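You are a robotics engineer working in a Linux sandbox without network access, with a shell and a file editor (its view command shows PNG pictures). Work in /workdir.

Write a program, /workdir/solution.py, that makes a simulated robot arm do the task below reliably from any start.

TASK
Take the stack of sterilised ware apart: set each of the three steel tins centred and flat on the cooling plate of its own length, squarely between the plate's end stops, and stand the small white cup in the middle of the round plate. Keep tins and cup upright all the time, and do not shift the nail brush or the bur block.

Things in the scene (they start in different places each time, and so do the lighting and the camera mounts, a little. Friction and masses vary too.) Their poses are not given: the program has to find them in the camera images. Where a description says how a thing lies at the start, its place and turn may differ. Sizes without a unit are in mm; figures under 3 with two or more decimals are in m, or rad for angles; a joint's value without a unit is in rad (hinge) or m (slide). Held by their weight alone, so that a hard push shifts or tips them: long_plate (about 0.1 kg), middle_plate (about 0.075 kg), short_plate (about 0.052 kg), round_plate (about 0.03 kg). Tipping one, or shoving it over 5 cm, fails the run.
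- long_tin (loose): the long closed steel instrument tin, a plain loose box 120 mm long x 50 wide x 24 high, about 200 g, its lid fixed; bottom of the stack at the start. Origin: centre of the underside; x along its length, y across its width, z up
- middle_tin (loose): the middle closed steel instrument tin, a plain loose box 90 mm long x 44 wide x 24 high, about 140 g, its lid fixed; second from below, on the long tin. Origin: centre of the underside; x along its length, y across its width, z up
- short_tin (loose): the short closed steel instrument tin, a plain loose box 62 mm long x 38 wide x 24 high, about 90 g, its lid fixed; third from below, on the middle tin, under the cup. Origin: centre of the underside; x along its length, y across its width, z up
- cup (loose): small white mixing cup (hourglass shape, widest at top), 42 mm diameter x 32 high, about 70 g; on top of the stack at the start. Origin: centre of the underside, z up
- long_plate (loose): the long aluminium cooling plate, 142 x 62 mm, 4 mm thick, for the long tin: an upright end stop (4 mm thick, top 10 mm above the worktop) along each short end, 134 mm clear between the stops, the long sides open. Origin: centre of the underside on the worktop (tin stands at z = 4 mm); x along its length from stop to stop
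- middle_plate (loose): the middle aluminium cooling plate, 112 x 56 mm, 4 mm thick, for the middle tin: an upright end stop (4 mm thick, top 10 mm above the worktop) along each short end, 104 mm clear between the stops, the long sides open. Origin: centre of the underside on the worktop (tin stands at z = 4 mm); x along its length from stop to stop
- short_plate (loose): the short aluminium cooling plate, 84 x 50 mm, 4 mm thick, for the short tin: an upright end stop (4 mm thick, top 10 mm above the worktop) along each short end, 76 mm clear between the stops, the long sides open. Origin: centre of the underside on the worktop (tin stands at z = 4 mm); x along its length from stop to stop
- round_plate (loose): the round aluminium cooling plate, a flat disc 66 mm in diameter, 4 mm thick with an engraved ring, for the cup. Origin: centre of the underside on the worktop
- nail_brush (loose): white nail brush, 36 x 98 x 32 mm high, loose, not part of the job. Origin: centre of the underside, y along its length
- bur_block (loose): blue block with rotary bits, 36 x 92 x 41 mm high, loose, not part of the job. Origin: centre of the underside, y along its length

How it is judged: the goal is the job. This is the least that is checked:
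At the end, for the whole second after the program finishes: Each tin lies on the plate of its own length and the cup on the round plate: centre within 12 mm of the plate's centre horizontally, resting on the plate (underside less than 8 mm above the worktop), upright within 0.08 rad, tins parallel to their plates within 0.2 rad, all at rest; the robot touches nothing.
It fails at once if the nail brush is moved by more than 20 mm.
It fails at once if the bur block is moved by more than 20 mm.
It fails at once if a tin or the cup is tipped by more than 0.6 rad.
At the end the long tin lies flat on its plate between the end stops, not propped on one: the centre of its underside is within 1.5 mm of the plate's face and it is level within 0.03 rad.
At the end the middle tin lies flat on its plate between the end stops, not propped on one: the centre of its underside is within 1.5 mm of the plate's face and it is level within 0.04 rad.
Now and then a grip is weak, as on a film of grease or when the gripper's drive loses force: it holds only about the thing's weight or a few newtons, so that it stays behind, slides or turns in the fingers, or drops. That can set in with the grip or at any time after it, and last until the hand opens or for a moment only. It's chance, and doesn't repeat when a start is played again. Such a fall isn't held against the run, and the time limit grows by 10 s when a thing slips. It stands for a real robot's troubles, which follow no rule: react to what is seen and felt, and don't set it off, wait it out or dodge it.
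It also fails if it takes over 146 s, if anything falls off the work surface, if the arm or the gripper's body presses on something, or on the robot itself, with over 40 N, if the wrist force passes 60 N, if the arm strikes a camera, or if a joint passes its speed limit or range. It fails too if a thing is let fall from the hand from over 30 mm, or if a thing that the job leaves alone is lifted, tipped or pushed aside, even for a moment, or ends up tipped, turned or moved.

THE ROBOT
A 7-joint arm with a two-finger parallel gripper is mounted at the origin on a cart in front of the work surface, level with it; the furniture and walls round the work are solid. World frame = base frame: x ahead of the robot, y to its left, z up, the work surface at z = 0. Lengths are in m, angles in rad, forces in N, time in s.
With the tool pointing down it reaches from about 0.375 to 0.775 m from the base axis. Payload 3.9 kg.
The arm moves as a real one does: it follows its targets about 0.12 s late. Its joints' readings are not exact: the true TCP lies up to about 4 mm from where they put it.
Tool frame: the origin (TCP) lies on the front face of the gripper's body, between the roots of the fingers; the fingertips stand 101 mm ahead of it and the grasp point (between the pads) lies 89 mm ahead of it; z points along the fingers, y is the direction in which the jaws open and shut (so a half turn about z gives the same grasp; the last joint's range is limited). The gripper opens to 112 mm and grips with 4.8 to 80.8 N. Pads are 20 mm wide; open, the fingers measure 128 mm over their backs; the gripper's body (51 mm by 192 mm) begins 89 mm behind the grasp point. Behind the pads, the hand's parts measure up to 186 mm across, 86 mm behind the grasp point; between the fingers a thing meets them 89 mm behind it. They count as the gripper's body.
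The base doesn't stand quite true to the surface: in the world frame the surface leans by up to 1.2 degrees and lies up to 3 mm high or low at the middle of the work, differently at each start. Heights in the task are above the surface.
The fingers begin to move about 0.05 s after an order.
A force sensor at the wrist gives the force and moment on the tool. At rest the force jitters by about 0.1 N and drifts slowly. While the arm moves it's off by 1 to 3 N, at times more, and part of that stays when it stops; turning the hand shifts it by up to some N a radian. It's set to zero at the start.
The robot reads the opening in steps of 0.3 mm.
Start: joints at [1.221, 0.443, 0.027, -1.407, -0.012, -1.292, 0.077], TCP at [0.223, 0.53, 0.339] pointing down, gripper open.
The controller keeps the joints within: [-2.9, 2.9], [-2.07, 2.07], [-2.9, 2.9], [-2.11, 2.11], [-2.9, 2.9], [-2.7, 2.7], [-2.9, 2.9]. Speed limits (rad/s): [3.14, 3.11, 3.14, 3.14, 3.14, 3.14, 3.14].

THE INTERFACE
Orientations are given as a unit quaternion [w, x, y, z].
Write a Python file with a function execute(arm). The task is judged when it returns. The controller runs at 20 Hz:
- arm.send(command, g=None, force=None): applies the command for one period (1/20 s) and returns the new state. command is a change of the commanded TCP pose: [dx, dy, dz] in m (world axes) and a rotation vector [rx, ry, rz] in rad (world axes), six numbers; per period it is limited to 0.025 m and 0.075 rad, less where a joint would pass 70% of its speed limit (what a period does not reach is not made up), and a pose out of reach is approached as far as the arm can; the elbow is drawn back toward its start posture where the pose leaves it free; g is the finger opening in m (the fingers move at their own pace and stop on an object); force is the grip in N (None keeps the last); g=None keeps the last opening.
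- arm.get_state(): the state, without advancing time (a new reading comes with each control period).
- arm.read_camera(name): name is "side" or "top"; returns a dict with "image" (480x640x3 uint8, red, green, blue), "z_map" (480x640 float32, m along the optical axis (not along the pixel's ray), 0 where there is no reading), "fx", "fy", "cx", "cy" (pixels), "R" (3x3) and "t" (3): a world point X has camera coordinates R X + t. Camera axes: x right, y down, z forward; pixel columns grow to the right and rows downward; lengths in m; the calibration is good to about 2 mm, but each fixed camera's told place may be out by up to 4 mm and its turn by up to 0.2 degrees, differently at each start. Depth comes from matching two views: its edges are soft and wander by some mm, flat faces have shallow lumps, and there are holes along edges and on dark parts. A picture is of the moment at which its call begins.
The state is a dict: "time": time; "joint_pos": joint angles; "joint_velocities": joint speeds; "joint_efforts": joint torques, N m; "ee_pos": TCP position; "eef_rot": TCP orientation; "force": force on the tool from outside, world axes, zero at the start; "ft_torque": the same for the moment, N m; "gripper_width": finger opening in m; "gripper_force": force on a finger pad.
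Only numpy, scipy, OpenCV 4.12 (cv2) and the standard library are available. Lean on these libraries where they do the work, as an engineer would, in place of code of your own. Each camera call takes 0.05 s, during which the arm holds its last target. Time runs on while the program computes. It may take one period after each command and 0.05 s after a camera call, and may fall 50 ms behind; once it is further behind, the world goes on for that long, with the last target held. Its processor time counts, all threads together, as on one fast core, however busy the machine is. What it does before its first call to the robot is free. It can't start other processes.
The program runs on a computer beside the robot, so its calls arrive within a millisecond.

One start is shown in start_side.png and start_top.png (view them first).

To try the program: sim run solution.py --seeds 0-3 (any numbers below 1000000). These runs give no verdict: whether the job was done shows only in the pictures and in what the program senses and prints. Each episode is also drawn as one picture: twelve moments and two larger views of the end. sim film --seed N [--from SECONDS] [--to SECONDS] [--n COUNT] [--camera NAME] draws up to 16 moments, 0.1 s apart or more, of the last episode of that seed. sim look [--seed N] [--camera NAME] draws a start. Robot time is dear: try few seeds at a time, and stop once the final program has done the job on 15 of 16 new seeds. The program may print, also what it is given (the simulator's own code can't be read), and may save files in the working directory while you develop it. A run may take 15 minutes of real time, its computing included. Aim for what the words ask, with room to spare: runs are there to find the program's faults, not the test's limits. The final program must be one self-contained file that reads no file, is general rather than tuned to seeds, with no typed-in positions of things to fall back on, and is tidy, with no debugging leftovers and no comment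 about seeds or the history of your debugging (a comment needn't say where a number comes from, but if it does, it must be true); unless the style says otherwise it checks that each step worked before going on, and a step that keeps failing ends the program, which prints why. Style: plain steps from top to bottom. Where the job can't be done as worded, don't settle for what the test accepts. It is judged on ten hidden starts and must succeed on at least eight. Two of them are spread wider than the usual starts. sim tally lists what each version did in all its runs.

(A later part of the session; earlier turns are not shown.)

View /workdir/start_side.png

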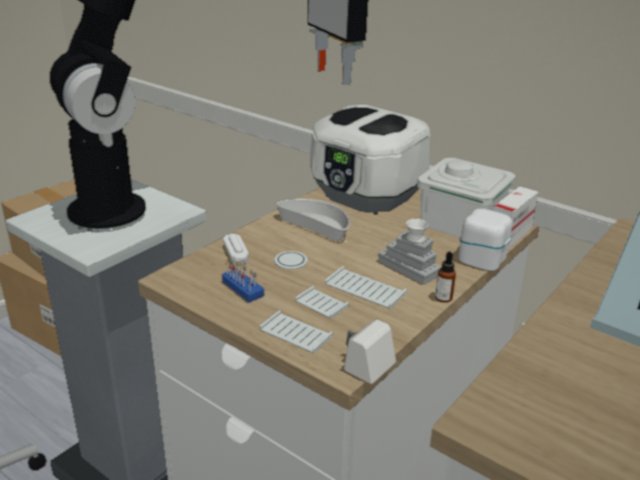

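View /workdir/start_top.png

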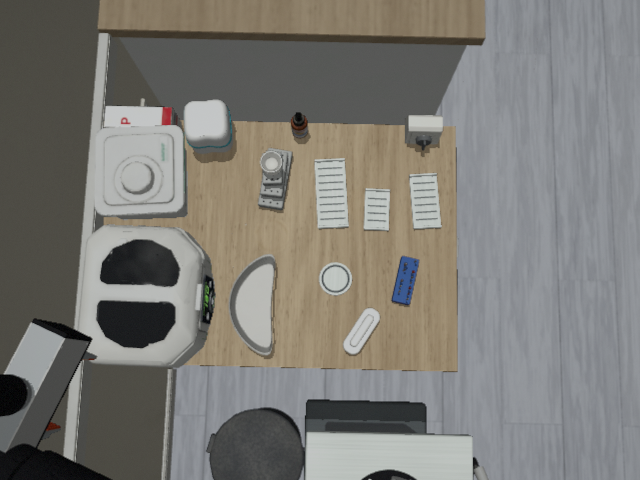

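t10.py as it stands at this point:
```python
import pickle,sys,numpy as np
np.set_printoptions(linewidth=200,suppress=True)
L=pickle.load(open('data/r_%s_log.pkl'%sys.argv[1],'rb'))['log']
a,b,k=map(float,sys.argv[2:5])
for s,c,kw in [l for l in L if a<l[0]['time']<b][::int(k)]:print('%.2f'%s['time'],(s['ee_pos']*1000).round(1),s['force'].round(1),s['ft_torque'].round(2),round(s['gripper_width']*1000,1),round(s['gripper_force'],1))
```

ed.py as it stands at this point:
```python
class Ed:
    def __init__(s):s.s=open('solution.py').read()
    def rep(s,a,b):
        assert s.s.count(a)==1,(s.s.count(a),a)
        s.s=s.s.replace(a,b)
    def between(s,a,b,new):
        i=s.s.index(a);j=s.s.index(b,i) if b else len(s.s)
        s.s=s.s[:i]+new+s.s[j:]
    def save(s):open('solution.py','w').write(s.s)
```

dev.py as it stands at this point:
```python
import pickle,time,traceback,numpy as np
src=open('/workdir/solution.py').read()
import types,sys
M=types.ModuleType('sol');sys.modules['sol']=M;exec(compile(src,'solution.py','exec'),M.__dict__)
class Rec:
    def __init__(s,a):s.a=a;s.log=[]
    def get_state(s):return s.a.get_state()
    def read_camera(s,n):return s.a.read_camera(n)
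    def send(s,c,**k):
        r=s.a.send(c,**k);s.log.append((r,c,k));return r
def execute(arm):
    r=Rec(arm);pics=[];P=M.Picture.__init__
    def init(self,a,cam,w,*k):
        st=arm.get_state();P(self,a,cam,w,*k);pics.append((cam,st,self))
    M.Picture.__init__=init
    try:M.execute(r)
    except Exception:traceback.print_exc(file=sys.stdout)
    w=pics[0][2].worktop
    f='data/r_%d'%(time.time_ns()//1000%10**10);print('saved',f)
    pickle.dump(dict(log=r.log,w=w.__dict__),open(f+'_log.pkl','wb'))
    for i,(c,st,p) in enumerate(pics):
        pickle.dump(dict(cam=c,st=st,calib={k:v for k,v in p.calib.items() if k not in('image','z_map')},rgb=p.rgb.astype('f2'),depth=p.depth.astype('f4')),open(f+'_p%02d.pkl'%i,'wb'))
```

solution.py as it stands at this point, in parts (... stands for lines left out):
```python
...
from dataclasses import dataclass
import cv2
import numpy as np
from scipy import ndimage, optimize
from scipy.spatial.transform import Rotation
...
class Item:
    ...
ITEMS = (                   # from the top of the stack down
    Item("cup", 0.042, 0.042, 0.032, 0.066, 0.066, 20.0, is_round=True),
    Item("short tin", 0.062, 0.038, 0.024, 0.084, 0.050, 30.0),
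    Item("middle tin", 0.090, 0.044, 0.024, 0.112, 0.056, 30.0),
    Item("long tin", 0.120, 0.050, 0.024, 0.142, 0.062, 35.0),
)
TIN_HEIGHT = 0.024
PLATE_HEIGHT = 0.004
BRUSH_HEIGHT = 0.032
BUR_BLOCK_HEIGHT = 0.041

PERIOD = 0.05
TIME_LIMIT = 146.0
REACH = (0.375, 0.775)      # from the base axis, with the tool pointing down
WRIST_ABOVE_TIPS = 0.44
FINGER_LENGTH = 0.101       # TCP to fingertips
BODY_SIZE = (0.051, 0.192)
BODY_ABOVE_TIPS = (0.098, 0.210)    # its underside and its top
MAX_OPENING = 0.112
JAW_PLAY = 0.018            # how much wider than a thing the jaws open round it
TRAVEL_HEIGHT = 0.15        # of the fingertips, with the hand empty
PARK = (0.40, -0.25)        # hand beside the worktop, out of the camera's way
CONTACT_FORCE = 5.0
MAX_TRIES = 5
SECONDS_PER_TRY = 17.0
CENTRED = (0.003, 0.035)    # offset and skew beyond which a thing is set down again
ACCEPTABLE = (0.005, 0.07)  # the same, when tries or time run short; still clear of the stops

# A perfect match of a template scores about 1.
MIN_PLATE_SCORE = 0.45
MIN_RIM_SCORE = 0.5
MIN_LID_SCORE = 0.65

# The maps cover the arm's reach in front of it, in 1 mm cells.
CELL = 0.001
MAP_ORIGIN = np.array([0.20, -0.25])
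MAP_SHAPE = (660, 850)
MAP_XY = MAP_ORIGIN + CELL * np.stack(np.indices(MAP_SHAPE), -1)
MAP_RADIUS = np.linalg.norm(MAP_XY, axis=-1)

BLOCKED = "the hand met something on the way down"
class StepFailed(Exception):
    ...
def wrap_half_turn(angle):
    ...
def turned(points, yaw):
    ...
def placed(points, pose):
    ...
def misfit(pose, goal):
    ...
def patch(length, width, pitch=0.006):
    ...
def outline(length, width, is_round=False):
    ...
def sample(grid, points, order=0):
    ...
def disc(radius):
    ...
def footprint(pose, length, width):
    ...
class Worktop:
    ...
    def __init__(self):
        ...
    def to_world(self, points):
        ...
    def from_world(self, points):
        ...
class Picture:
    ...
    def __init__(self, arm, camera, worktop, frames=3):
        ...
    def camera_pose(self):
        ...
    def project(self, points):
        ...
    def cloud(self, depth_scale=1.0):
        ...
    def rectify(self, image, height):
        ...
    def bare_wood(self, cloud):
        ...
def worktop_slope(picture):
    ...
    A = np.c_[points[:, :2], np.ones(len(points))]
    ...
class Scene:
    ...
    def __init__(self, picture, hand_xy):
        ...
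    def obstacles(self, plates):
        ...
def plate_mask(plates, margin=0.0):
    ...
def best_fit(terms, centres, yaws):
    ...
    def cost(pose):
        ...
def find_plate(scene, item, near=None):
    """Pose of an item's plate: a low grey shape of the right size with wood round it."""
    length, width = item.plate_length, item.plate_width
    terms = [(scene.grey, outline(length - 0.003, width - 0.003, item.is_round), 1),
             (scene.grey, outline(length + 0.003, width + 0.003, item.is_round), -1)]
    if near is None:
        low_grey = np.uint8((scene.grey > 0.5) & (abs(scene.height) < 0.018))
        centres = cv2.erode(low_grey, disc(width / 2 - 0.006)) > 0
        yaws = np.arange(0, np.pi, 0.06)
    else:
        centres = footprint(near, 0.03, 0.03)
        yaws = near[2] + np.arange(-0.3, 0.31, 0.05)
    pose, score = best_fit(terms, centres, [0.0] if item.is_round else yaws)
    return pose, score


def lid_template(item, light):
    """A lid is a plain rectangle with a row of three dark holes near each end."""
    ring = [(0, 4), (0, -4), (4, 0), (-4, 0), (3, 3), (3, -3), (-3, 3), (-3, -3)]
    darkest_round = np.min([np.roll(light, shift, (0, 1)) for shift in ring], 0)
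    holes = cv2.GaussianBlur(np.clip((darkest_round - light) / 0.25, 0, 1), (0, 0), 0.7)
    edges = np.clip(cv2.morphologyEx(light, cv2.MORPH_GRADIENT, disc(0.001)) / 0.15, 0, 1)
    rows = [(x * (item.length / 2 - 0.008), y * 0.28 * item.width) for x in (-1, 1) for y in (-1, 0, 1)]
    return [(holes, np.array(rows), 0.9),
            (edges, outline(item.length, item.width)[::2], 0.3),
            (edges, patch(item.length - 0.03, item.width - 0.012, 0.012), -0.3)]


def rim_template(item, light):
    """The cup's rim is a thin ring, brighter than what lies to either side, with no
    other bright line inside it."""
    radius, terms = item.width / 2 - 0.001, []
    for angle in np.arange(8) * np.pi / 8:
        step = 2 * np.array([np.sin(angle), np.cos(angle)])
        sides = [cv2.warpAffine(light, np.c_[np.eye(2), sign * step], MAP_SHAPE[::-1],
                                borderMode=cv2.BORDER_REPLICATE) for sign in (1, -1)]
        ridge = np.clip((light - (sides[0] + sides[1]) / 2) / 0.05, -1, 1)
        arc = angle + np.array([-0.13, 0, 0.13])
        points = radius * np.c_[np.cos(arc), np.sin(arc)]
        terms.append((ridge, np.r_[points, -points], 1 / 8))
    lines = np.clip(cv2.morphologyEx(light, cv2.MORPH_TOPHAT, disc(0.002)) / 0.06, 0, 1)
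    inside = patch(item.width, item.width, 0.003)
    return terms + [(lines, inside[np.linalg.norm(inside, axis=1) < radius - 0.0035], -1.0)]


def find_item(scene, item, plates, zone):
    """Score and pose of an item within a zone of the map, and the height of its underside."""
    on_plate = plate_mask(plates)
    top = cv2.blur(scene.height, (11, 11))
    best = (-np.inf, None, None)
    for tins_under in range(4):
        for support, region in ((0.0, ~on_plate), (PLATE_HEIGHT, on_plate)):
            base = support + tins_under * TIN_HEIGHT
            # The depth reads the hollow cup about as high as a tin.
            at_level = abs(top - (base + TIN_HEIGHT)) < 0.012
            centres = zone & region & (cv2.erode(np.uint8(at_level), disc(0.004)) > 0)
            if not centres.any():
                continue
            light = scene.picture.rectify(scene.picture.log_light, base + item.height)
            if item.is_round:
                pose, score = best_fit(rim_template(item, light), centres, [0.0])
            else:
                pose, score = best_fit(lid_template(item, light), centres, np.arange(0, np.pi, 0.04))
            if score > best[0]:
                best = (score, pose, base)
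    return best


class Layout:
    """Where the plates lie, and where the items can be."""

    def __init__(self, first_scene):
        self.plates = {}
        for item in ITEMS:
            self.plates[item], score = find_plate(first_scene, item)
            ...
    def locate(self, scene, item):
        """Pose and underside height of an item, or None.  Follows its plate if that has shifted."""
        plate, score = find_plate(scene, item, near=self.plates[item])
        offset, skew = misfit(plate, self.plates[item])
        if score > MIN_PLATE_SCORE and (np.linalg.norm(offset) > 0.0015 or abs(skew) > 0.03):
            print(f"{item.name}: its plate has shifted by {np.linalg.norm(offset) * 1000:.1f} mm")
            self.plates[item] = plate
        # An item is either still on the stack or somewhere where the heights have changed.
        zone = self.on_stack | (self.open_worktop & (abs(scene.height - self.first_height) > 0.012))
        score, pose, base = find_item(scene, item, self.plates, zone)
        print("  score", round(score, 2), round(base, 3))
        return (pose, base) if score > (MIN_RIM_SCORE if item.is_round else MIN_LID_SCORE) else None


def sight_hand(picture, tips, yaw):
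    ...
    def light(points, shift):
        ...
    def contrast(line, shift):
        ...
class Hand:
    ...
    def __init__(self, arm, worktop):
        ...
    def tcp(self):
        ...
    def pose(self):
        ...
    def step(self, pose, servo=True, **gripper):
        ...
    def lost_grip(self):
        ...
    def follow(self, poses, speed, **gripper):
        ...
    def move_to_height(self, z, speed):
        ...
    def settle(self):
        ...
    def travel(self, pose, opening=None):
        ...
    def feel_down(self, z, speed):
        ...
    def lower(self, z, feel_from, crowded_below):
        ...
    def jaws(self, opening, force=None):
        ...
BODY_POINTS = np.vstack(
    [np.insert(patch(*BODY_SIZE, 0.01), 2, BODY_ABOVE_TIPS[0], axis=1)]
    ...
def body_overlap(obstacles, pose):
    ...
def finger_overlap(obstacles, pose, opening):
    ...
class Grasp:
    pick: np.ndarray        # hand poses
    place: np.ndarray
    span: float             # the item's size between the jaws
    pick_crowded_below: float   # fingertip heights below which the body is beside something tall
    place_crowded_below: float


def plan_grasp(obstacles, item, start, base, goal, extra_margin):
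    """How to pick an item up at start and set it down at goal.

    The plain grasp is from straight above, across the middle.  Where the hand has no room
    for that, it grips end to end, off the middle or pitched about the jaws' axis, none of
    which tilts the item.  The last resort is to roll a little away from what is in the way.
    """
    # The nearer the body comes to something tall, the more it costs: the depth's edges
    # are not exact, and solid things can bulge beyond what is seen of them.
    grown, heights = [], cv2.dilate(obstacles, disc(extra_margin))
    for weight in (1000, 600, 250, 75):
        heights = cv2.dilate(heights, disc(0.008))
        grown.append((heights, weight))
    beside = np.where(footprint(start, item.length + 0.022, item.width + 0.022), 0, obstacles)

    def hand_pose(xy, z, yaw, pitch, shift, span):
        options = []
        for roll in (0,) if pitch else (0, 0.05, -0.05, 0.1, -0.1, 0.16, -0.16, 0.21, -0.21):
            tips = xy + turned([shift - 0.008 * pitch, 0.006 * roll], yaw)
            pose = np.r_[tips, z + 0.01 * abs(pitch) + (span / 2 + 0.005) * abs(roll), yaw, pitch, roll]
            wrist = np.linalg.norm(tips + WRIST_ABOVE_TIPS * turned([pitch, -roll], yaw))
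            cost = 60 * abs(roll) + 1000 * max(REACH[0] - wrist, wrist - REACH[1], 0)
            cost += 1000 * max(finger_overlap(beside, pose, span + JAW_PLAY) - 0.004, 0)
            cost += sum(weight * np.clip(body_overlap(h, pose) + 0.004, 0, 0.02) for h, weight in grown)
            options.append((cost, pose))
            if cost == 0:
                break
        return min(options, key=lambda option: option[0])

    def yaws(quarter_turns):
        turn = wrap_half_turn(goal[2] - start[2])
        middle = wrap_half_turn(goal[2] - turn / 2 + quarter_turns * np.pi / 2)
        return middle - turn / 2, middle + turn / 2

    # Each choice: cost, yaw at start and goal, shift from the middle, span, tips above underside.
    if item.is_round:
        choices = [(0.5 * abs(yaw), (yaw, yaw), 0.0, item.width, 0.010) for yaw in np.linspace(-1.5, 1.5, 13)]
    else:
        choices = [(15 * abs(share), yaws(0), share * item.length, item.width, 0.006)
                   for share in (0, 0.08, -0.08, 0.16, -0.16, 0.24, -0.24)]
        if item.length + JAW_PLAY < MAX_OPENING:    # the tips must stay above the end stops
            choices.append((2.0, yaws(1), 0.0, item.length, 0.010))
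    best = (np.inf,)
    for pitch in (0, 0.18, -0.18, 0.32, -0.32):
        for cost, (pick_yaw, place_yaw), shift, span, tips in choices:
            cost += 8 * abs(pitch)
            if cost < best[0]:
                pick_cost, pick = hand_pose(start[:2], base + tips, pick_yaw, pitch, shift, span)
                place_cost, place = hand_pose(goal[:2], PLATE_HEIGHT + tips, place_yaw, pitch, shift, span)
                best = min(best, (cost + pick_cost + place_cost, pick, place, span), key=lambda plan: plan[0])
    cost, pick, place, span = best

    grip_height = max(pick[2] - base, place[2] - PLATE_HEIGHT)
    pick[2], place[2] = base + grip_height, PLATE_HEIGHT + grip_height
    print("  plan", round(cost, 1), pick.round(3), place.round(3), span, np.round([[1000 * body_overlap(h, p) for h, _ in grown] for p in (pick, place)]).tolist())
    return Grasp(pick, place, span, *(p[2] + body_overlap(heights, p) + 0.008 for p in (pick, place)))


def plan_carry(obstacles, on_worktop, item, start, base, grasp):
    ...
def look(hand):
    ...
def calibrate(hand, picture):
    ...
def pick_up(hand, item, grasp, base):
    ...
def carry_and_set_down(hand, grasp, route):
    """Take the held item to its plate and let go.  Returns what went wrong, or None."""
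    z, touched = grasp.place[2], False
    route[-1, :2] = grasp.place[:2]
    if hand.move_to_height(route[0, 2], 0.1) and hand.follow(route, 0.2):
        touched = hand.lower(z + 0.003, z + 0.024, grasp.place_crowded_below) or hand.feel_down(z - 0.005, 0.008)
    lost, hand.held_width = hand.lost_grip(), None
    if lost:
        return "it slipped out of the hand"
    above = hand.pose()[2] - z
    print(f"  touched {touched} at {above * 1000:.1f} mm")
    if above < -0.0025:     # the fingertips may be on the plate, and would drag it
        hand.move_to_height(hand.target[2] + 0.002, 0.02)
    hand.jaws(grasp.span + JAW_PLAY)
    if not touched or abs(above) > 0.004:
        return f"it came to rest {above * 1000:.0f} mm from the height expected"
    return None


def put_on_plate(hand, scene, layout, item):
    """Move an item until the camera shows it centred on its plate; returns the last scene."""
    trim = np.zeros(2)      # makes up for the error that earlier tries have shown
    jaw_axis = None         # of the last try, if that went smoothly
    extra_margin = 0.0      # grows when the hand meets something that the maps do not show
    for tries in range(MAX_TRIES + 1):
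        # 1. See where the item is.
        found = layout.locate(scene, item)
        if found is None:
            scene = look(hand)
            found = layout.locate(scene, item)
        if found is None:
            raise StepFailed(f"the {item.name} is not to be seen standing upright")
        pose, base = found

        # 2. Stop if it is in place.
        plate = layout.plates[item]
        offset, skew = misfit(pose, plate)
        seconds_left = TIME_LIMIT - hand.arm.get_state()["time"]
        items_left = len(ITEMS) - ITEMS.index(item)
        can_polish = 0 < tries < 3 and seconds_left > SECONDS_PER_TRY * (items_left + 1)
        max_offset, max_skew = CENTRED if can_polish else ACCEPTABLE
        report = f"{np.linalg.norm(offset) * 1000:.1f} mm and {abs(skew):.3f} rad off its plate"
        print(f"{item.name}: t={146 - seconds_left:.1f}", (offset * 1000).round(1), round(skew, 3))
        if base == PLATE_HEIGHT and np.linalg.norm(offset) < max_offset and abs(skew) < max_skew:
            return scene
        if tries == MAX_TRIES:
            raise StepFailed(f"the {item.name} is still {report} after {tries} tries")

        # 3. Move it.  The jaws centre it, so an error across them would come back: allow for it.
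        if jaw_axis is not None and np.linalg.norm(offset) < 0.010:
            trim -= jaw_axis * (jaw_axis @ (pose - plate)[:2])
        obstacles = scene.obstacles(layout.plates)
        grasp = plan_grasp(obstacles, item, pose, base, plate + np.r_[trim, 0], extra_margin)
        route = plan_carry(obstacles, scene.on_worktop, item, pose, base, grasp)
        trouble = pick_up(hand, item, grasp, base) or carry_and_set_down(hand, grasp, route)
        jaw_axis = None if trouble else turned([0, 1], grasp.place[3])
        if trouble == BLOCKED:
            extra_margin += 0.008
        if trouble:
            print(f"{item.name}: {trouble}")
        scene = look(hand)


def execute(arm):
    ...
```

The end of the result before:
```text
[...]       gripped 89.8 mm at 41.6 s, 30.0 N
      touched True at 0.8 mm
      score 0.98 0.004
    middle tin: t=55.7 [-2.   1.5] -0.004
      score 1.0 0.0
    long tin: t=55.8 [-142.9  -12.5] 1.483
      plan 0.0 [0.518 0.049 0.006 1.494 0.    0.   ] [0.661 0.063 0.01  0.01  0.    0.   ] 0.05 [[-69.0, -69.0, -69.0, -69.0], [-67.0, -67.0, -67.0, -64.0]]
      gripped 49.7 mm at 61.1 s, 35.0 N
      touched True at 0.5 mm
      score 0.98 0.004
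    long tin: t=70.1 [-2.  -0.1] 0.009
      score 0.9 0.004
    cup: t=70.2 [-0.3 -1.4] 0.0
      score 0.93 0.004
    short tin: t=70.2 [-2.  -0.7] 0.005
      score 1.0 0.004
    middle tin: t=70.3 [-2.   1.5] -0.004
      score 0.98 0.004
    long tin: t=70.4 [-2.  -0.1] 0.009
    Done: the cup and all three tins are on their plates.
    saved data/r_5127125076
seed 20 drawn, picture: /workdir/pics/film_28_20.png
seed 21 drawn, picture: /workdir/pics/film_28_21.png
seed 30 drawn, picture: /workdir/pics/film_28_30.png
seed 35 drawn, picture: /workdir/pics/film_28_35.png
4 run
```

```bash
cd /workdir; python3 t10.py 5124686176 54.3 61.6 3; sim film --seed 35 --from 54.8 --to 61.5 --n 4; python3 - <<'E'
import pickle,numpy as np
from scipy.spatial.transform import Rotation as R
for run,ts in(('5124686176',(54.5,54.9,55.3,59,60)),('4964766134',(62.3,62.7,63,66,66.7))):
    D=pickle.load(open('/workdir/data/r_%s_log.pkl'%run,'rb'))
    for t in ts:
        s=min(D['log'],key=lambda l:abs(l[0]['time']-t))[0]
        print(t,(D['w']['tilt'].inv()*R.from_quat(s['eef_rot'],scalar_first=True)*R.from_euler('x',np.pi)).as_euler('ZYX').round(4))
E
```

```text
54.34 [407.7 174.1 110.7] [-1.8  1.1  0.3] [0.03 0.07 0.01] 68.1 0.0
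54.49 [407.5 174.  110. ] [-1.9  1.3  0.3] [ 0.04  0.06 -0.01] 68.1 0.0
54.64 [407.2 173.9 109.9] [-1.8  1.3  0.1] [0.03 0.08 0.01] 68.1 0.0
54.79 [407.  173.8 109.7] [-2.   1.2 -0.2] [0.02 0.06 0.  ] 54.6 0.0
54.94 [406.8 173.7 109.7] [-1.2  1.6  1.8] [ 0.2  -0.12  0.  ] 49.7 35.0
55.09 [406.6 173.6 109.7] [-2.7  0.7 -2.2] [-0.01  0.15 -0.  ] 49.7 27.6
55.24 [407.  173.6 111.7] [-2.2  1.1 -2.1] [ 0.05  0.08 -0.01] 50.0 15.8
55.39 [407.4 173.8 121.9] [-2.8  1.3 -2.4] [ 0.02  0.07 -0.  ] 49.7 35.0
55.54 [408.4 174.3 133.6] [-2.3  1.1 -1.5] [ 0.03  0.08 -0.01] 49.7 35.0
55.69 [408.5 174.3 139.3] [-2.7  1.5 -1.9] [0.04 0.11 0.  ] 49.7 35.0
55.84 [411.  174.6 141.5] [-3.6  1.8 -2.5] [0.08 0.19 0.01] 49.7 35.0
55.99 [424.7 168.2 143.5] [-3.6  2.5 -2.6] [ 0.09  0.17 -0.01] 49.7 35.0
56.14 [447.4 156.3 141.9] [-1.7  2.1 -1.6] [ 0.02  0.1  -0.  ] 49.7 35.0
56.29 [473.4 144.  141.7] [-1.1 -0.3 -2.4] [0.01 0.04 0.  ] 49.7 35.0
56.44 [495.8 133.1 153. ] [-2.5  0.7 -2.4] [ 0.02  0.11 -0.  ] 49.7 35.0
56.59 [520.1 123.  164.6] [-2.6  0.8 -0.9] [ 0.02  0.09 -0.01] 49.7 35.0
56.74 [546.1 111.  164.7] [-2.6  2.3 -1.1] [0.01 0.09 0.  ] 49.7 35.0
56.89 [569.9 100.3 155.1] [-2.5  1.6 -0.8] [0.01 0.04 0.  ] 49.7 35.0
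57.04 [591.1  90.4 141.1] [-2.2  1.  -4.6] [0.04 0.08 0.01] 49.7 35.0
57.19 [611.4  81.1 139. ] [-1.2  0.7 -2.4] [-0.    0.01  0.01] 49.7 35.0
57.34 [621.8  76.4 138.5] [-2.1  0.8 -2. ] [-0.02  0.01  0.  ] 49.7 35.0
57.49 [623.2  76.7 137.5] [-2.4  0.7 -1.9] [ 0.04  0.06 -0.  ] 49.7 35.0
57.64 [623.   77.2 136.2] [-2.1  0.8 -2.3] [ 0.01  0.07 -0.  ] 49.7 35.0
57.79 [622.8  77.3 135.3] [-2.1  1.1 -2.4] [0.04 0.08 0.01] 49.7 35.0
57.94 [623.2  77.5 135.1] [-2.   1.2 -2.3] [ 0.03  0.08 -0.  ] 49.7 35.0
58.09 [623.8  77.1 135. ] [-2.2  0.9 -2.4] [0.03 0.07 0.  ] 49.7 35.0
58.24 [624.   76.7 135. ] [-2.2  0.8 -2. ] [ 0.01  0.08 -0.  ] 49.7 35.0
58.39 [624.1  76.7 135.1] [-2.2  1.  -2.2] [0.03 0.07 0.02] 49.7 35.0
58.54 [623.7  76.7 134.8] [-1.9  1.  -1.9] [0.03 0.09 0.01] 49.7 35.0
58.69 [622.9  76.3 134.2] [-1.8  0.8 -2.5] [ 0.02  0.07 -0.01] 49.7 35.0
58.84 [622.7  76.3 134.1] [-2.1  1.  -2.5] [0.03 0.08 0.  ] 49.7 35.0
58.99 [622.7  76.8 134.1] [-2.1  1.2 -2.7] [0.03 0.08 0.01] 49.7 35.0
59.14 [622.7  77.  134. ] [-1.9  1.1 -2.6] [0.03 0.07 0.01] 49.7 35.0
59.29 [622.7  76.9 134. ] [-1.9  1.1 -2.4] [ 0.03  0.07 -0.  ] 49.7 35.0
59.44 [622.7  76.9 134. ] [-1.9  1.1 -2.5] [ 0.03  0.08 -0.  ] 49.7 35.0
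59.59 [623.5  77.1 134. ] [-2.1  1.  -2.9] [0.01 0.07 0.01] 49.7 35.0
59.74 [624.7  77.1 132.7] [-2.   0.1 -1.3] [ 0.01  0.06 -0.  ] 49.7 35.0
59.89 [623.4  77.  126.9] [-2.9  0.7 -2.7] [ 0.02  0.09 -0.02] 49.7 35.0
60.04 [622.7  76.9 122.2] [-2.1  0.8 -2.7] [-0.01  0.07 -0.  ] 49.7 35.0
60.19 [622.8  77.  119.6] [-1.7  1.1 -2.5] [0.03 0.06 0.01] 49.7 35.0
60.34 [622.9  76.8 117.6] [-2.   0.9 -2.1] [ 0.02  0.08 -0.  ] 49.7 35.0
60.49 [623.   76.9 116.5] [-4.6  1.7 13.3] [ 0.07  0.68 -0.01] 49.7 35.0
60.64 [623.   76.9 116.5] [-4.5  1.6 13.3] [ 0.07  0.68 -0.01] 49.7 35.0
60.79 [623.   76.8 116.5] [-4.5  1.8 13.2] [ 0.05  0.68 -0.02] 49.7 35.0
60.94 [623.   76.9 116.5] [-4.4  1.6 13.3] [ 0.06  0.69 -0.02] 49.7 35.0
61.09 [623.   76.9 116.5] [-3.2  1.7 12.2] [ 0.07  0.37 -0.01] 49.7 35.0
61.24 [623.   76.8 116.5] [-1.7  1.8 10.9] [ 0.1   0.08 -0.02] 49.7 35.0
61.39 [622.2  76.7 116.3] [-2.1  1.  -0.6] [0.05 0.1  0.  ] 63.2 0.0
61.54 [621.6  76.6 116.6] [-2.1  1.1 -0.4] [0.02 0.06 0.  ] 67.8 0.0
picture: /workdir/pics/part_3_35.png
54.5 [ 0.0478  0.0006 -0.0003]
54.9 [ 0.0478  0.0012 -0.0006]
55.3 [ 0.0476  0.006  -0.0032]
59 [1.762e-01 1.000e-03 1.000e-04]
60 [1.762e-01 2.000e-04 1.000e-04]
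62.3 [1.2683e+00 1.1000e-03 2.0000e-03]
62.7 [ 1.2681e+00 -1.2000e-03 -1.6000e-03]
63 [1.2681 0.0026 0.0052]
66 [ 0.1192 -0.0023 -0.0002]
66.7 [1.205e-01 2.300e-03 1.000e-04]
```

```bash
cd /workdir; python3 - <<'E'
from ed import Ed
e=Ed()
e.between("def lid_template","    ring = [",'''def lid_template(item, light, stretch):
    """A lid is a plain rectangle with a row of three dark holes near each end."""
''')
e.between("    return [(holes, np.array(rows)","def rim_template",'''    return [(holes, np.array(rows) * stretch, 0.9),
            (edges, outline(item.length, item.width)[::2] * stretch, 0.3),
            (edges, patch(item.length - 0.03, item.width - 0.012, 0.012) * stretch, -0.3)]


''')
e.between("def find_item","class Layout",'''def find_item(scene, item, plates, zone, leaning=False):
    """Score and pose of an item within a zone of the map, and the height of its underside.

    It is sought on the worktop, on a plate and on up to three tins.  A leaning tin is
    also sought between those heights, and foreshortened.
    """
    on_plate = plate_mask(plates)
    top = cv2.blur(scene.height, (11, 11))
    levels = TIN_HEIGHT * (np.arange(0, 2.1, 0.5) if leaning else np.arange(4))
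    stretches = [(0.95, 1), (0.88, 1), (0.8, 1), (1, 0.88), (1, 0.75), (0.92, 0.88)] if leaning else [(1, 1)]
    best = (-np.inf, None, None)
    for level in levels:
        for base, region in ((level, ~on_plate), (level + PLATE_HEIGHT, on_plate)):
            # The depth reads the hollow cup about as high as a tin.
            at_level = abs(top - (base + TIN_HEIGHT)) < (0.007 if leaning else 0.012)
            centres = zone & region & (cv2.erode(np.uint8(at_level), disc(0.003)) > 0)
            if not centres.any():
                continue
            light = scene.picture.rectify(scene.picture.log_light, base + item.height)
            for stretch in stretches:
                if item.is_round:
                    pose, score = best_fit(rim_template(item, light), centres, [0.0])
                else:
                    pose, score = best_fit(lid_template(item, light, stretch), centres, np.arange(0, np.pi, 0.04))
                best = max(best, (score, pose, base), key=lambda match: match[0])
    return best


''')
e.rep('''        print("  score", round(score, 2), round(base, 3))
''','''        if not item.is_round and score < FLAT_LID_SCORE:
            leaning = find_item(scene, item, self.plates, zone, leaning=True)
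            print("  leaning", score, leaning)
            if leaning[0] > score + 0.05:
                score, pose, base = leaning
        print("  score", round(score, 2), base)
''')
e.rep("MIN_LID_SCORE = 0.65\n","MIN_LID_SCORE = 0.6\nFLAT_LID_SCORE = 0.82\n")
e.rep('''footprint(near, 0.03, 0.03)
        yaws = near[2] + np.arange(-0.3, 0.31, 0.05)''','''footprint(near, 0.06, 0.06)
        yaws = near[2] + np.arange(-0.5, 0.51, 0.05)''')
e.rep("PLATE_HEIGHT = 0.004\n","PLATE_HEIGHT = 0.004\nSTOP_HEIGHT = 0.010\n")
e.rep("def plan_grasp(obstacles, item,","def plan_grasp(obstacles, plates, item,")
e.rep("plan_grasp(obstacles, item, pose","plan_grasp(obstacles, layout.plates, item, pose")
e.between("    def hand_pose(xy","            wrist = ",'''    def hand_pose(xy, floor, grip_height, yaw, pitch, shift, span, loaded):
        options = []
        for roll in (0,) if pitch else (0, 0.05, -0.05, 0.1, -0.1, 0.16, -0.16, 0.21, -0.21):
            if not loaded and (span / 2 + 0.015) * abs(roll) > grip_height - 0.003:
                break       # the lower finger would meet the floor
            tips = xy + turned([shift - 0.008 * pitch, 0.006 * roll], yaw)
            z = floor + grip_height + 0.01 * abs(pitch) + loaded * span / 2 * abs(roll)
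            pose = np.r_[tips, z, yaw, pitch, roll]
''')
e.between("    # Each choice:","    print(\"  plan\"",'''    # Each choice: cost, yaw at start and goal, shift from the middle, span, and the height
    # of the fingertips above the item's underside.  They must pass over any end stop.
    if item.is_round:
        choices = [(0.5 * abs(yaw), (yaw, yaw), 0.0, item.width, 0.012) for yaw in np.linspace(-1.5, 1.5, 13)]
    else:
        over_plate = (footprint(start, 0.03, item.width + 0.036) & plate_mask(plates)).any()
        lowest = max(0.006, STOP_HEIGHT + 0.002 - base) if over_plate else 0.006
        choices = [(cost + 15 * abs(share), yaws(0), share * item.length, item.width, grip_height)
                   for cost, grip_height in ((0, lowest), (1.5, 0.012))
                   for share in (0, 0.08, -0.08, 0.16, -0.16, 0.24, -0.24)]
        if item.length + JAW_PLAY < MAX_OPENING:
            choices.append((2.0, yaws(1), 0.0, item.length, max(lowest, 0.010)))
    best = (np.inf,)
    for pitch in (0, 0.18, -0.18, 0.32, -0.32):
        for cost, (pick_yaw, place_yaw), shift, span, grip_height in choices:
            cost += 8 * abs(pitch)
            if cost < best[0]:
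                pick_cost, pick = hand_pose(start[:2], base, grip_height, pick_yaw, pitch, shift, span, False)
                place_cost, place = hand_pose(goal[:2], PLATE_HEIGHT, grip_height, place_yaw, pitch, shift, span, True)
                best = min(best, (cost + pick_cost + place_cost, pick, place, span), key=lambda plan: plan[0])
    cost, pick, place, span = best
''')
e.rep("item.width, 0.012) for yaw","item.width, 0.009) for yaw")
e.rep("if not touched or abs(above) > 0.004:","if not touched or abs(above) > 0.004 + grasp.span / 2 * abs(grasp.pick[5]):")
e.save()
s=open('dev.py').read()
open('drop.py','w').write(s.replace("def execute(arm):",'''F=M.Hand.follow;count=[0];done=set()
def follow(self,poses,speed,**k):
    if self.held_width and np.ndim(poses)==2:
        key=round(self.held_width*200)
        if key not in done:
            done.add(key)
            d=np.linalg.norm(poses[:,:2]-poses[0,:2],axis=1);e=np.linalg.norm(poses[:,:2]-poses[-1,:2],axis=1)
            rng=np.random.default_rng(int(d[-1]*1e6))
            i=np.argmax(e<rng.uniform(.02,.05)) if len(done)!=3 else np.argmax(d>.035)
            p=poses[:i+1].copy();F(self,p,speed)
            self.move_to_height(self.target[2]-.008,.05)
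            print('  DROP at',self.target.round(3))
            w,self.held_width=self.held_width,None
            self.jaws(w+.02);self.move_to_height(self.target[2]+.04,.1);self.jaws(0);self.held_width=w
            return False
    return F(self,poses,speed,**k)
M.Hand.follow=follow
def execute(arm):'''))
E
sim run drop.py --seeds 13,14,16
```

```text
seed 13: ran (23.04 s, 1.44 s of it while the program computed)
  peaks (forces smoothed over 0.04 s; joint_speed as a share of its limit): {'wrist_N': 32.21, 'joint_speed': 0.24}
  printed:
    Worktop felt at 0.6 mm; camera off by [-0.6 -2.3] mm.
      score 0.84 0.07200000000000001
    cup: t=9.0 [-140.1  186.9] 0.0
      plan 0.0 [0.481 0.158 0.081 0.    0.    0.   ] [ 0.621 -0.029  0.013  0.     0.     0.   ] 0.042 [[-83.0, -83.0, -83.0, -83.0], [-77.0, -77.0, -77.0, -77.0]]
      gripped 39.8 mm at 13.8 s, 19.9 N
      DROP at [ 0.593 -0.02   0.031  0.     0.     0.   ]
    cup: it slipped out of the hand
      score 0.4 0.0
      score 0.41 0.0
    Stopped: the cup is not to be seen standing upright
    saved data/r_5249215727
seed 14: ran (99.52 s, 4.33 s of it while the program computed)
  peaks (forces smoothed over 0.04 s; joint_speed as a share of its limit): {'wrist_N': 25.7, 'joint_speed': 0.46}
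  printed:
    Worktop felt at 1.1 mm; camera off by [-2.9  2.9] mm.
      score 0.94 0.07200000000000001
    cup: t=8.6 [72.1 73.3] 0.0
      plan 0.0 [0.524 0.102 0.081 0.    0.    0.   ] [0.452 0.029 0.013 0.    0.    0.   ] 0.042 [[-83.0, -83.0, -83.0, -83.0], [-61.0, -40.0, -31.0, -16.0]]
      gripped 39.8 mm at 12.9 s, 19.7 N
      DROP at [0.482 0.059 0.095 0.    0.    0.   ]
    cup: it slipped out of the hand
    cup: its plate has shifted by 15.6 mm
      score 0.94 0.0
    cup: t=18.8 [52.5 14.5] 0.0
      plan 0.0 [0.491 0.035 0.009 0.    0.    0.   ] [0.439 0.021 0.013 0.    0.    0.   ] 0.042 [[-31.0, -31.0, -31.0, -31.0], [-79.0, -69.0, -57.0, -40.0]]
      gripped 39.5 mm at 24.5 s, 19.8 N
      touched True at -0.3 mm
      score 0.87 0.004
    cup: t=33.8 [-1.2  0.3] 0.0
      score 1.05 0.048
    short tin: t=33.9 [ -77.1 -156. ] -0.62
      plan 0.0 [ 0.522  0.102  0.054 -0.532  0.     0.   ] [0.586 0.265 0.01  0.087 0.    0.   ] 0.038 [[-76.0, -76.0, -76.0, -76.0], [-67.0, -67.0, -67.0, -67.0]]
      gripped 37.7 mm at 38.8 s, 30.0 N
      touched True at -0.0 mm
      score 1.06 0.004
    short tin: t=47.0 [-0.7 -0.9] 0.002
      score 1.03 0.024
    middle tin: t=47.1 [ 29.1 190.7] -0.466
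      plan 0.0 [ 0.524  0.101  0.03  -0.639  0.     0.   ] [ 0.463 -0.082  0.01  -0.173  0.     0.   ] 0.044 [[-76.0, -76.0, -76.0, -76.0], [-83.0, -81.0, -79.0, -79.0]]
      gripped 43.9 mm at 52.2 s, 30.0 N
      DROP at [ 0.501 -0.063  0.028 -0.244  0.     0.   ]
    middle tin: it slipped out of the hand
      score 0.85 0.0
    middle tin: t=58.8 [30.9 29.7] -0.118
      plan 0.0 [ 0.498 -0.058  0.012 -0.291  0.     0.   ] [ 0.463 -0.082  0.016 -0.173  0.     0.   ] 0.044 [[-70.0, -70.0, -70.0, -70.0], [-77.0, -76.0, -75.0, -75.0]]
      gripped 45.4 mm at 63.7 s, 29.3 N
      touched True at -2.0 mm
      score 0.97 0.004
    middle tin: t=71.9 [-2.6 -1.1] -0.006
      score 1.02 0.0
    long tin: t=72.0 [-73.2 152. ] -0.711
      plan 0.0 [ 0.526  0.097  0.006 -0.565  0.     0.   ] [ 0.62  -0.042  0.01   0.146  0.     0.   ] 0.05 [[-72.0, -72.0, -63.0, -63.0], [-95.0, -76.0, -76.0, -76.0]]
      gripped 49.7 mm at 77.2 s, 35.0 N
      DROP at [ 0.536  0.063  0.028 -0.419  0.     0.   ]
    long tin: it slipped out of the hand
      leaning 0.5967708230018616 (np.float64(0.6247997283935547), array([ 0.53353795,  0.06000822, -0.40512394]), np.float64(0.0))
      score 0.6 0.0
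      score 1.05 0.0
    long tin: t=84.6 [-65.8 110.2] -0.56
      plan 0.0 [ 0.539  0.057  0.006 -0.414  0.     0.   ] [ 0.62  -0.042  0.01   0.146  0.     0.   ] 0.05 [[-72.0, -72.0, -63.0, -63.0], [-76.0, -76.0, -76.0, -76.0]]
      gripped 49.7 mm at 89.6 s, 35.0 N
      touched True at 0.9 mm
      score 1.05 0.004
    long tin: t=97.7 [-0.5  0.9] 0.0
      score 0.89 0.004
    cup: t=97.9 [-1.4  0.3] 0.0
      score 1.07 0.004
    short tin: t=97.9 [-0.7 -0.9] 0.002
      score 0.97 0.004
    middle tin: t=98.0 [-2.7 -1.2] -0.006
      score 1.05 0.004
    long tin: t=98.1 [-0.5  0.9] 0.0
    Done: the cup and all three tins are on their plates.
    saved data/r_5298663107
seed 16: ran (102.39 s, 3.99 s of it while the program computed)
  peaks (forces smoothed over 0.04 s; joint_speed as a share of its limit): {'wrist_N': 31.93, 'joint_speed': 0.39}
  printed:
    Worktop felt at 3.5 mm; camera off by [-3.2 -4.9] mm.
      score 0.81 0.07200000000000001
    cup: t=8.3 [-77.6  77.9] 0.0
      plan 0.0 [0.515 0.023 0.081 0.    0.    0.   ] [ 0.592 -0.055  0.013  0.     0.     0.   ] 0.042 [[-80.0, -80.0, -80.0, -80.0], [-93.0, -67.0, -42.0, -20.0]]
      gripped 39.8 mm at 12.7 s, 19.8 N
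      DROP at [ 0.563 -0.025  0.095  0.     0.     0.   ]
    cup: it slipped out of the hand
      score 0.88 0.0
    cup: t=18.7 [-29.5  42. ] 0.0
      plan 0.1 [ 0.563 -0.013  0.009 -0.25   0.     0.   ] [ 0.592 -0.055  0.013 -0.25   0.     0.   ] 0.042 [[-50.0, -35.0, -27.0, -27.0], [-79.0, -79.0, -79.0, -79.0]]
      gripped 39.8 mm at 24.7 s, 19.8 N
      touched True at 0.0 mm
      score 0.84 0.004
    cup: t=33.2 [ 0.3 -0.4] 0.0
      score 1.04 0.048
    short tin: t=33.4 [-202.   20.] 1.171
      plan 0.0 [0.511 0.025 0.054 1.313 0.    0.   ] [0.714 0.034 0.01  0.142 0.    0.   ] 0.038 [[-73.0, -73.0, -73.0, -73.0], [-34.0, -34.0, -34.0, -34.0]]
      gripped 37.7 mm at 38.6 s, 30.0 N
      touched True at 0.2 mm
      score 1.02 0.004
    short tin: t=47.8 [ 1.1 -0.2] -0.001
      score 0.99 0.024
    middle tin: t=47.9 [-152.6 -208. ] 1.157
      plan 0.0 [0.511 0.023 0.03  1.232 0.    0.   ] [0.647 0.242 0.01  0.075 0.    0.   ] 0.044 [[-73.0, -73.0, -73.0, -73.0], [-75.0, -75.0, -75.0, -75.0]]
      gripped 43.9 mm at 53.3 s, 30.0 N
      DROP at [0.618 0.237 0.028 0.164 0.    0.   ]
    middle tin: it slipped out of the hand
      score 0.93 0.004
    middle tin: t=61.2 [-27.2  -5.2] 0.102
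      plan 0.0 [0.621 0.235 0.012 0.177 0.    0.   ] [0.647 0.242 0.012 0.075 0.    0.   ] 0.044 [[-71.0, -71.0, -71.0, -71.0], [-74.0, -73.0, -73.0, -73.0]]
      gripped 43.9 mm at 66.7 s, 29.9 N
      touched True at -0.7 mm
      score 1.07 0.004
    middle tin: t=74.9 [-1.3 -0.6] 0.004
      score 0.98 0.0
    long tin: t=75.0 [  34.  -141.8] 1.177
      plan 0.0 [0.514 0.019 0.006 1.114 0.    0.   ] [ 0.489  0.163  0.01  -0.063  0.     0.   ] 0.05 [[-63.0, -63.0, -63.0, -63.0], [-76.0, -76.0, -76.0, -75.0]]
      gripped 49.7 mm at 80.6 s, 35.0 N
      DROP at [0.519 0.054 0.028 0.842 0.    0.   ]
    long tin: it slipped out of the hand
      score 0.97 0.0
    long tin: t=86.8 [  33.  -109.8] 0.908
      plan 0.0 [0.515 0.051 0.006 0.845 0.    0.   ] [ 0.489  0.163  0.01  -0.063  0.     0.   ] 0.05 [[-72.0, -72.0, -72.0, -69.0], [-76.0, -76.0, -76.0, -76.0]]
      gripped 49.7 mm at 91.7 s, 35.0 N
      touched True at 0.1 mm
      score 1.05 0.004
    long tin: t=100.5 [-0.3 -1.5] -0.004
      score 0.84 0.004
    cup: t=100.7 [ 0.3 -0.4] 0.0
      score 1.02 0.004
    short tin: t=100.8 [ 1.1 -0.2] -0.001
      score 1.07 0.004
    middle tin: t=100.9 [-1.3 -0.5] 0.003
      score 1.05 0.004
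    long tin: t=101.0 [-0.3 -1.5] -0.004
    Done: the cup and all three tins are on their plates.
    saved data/r_5302605140
seed 13 drawn, picture: /workdir/pics/film_31_13.png
seed 14 drawn, picture: /workdir/pics/film_31_14.png
seed 16 drawn, picture: /workdir/pics/film_31_16.png
3 run
```

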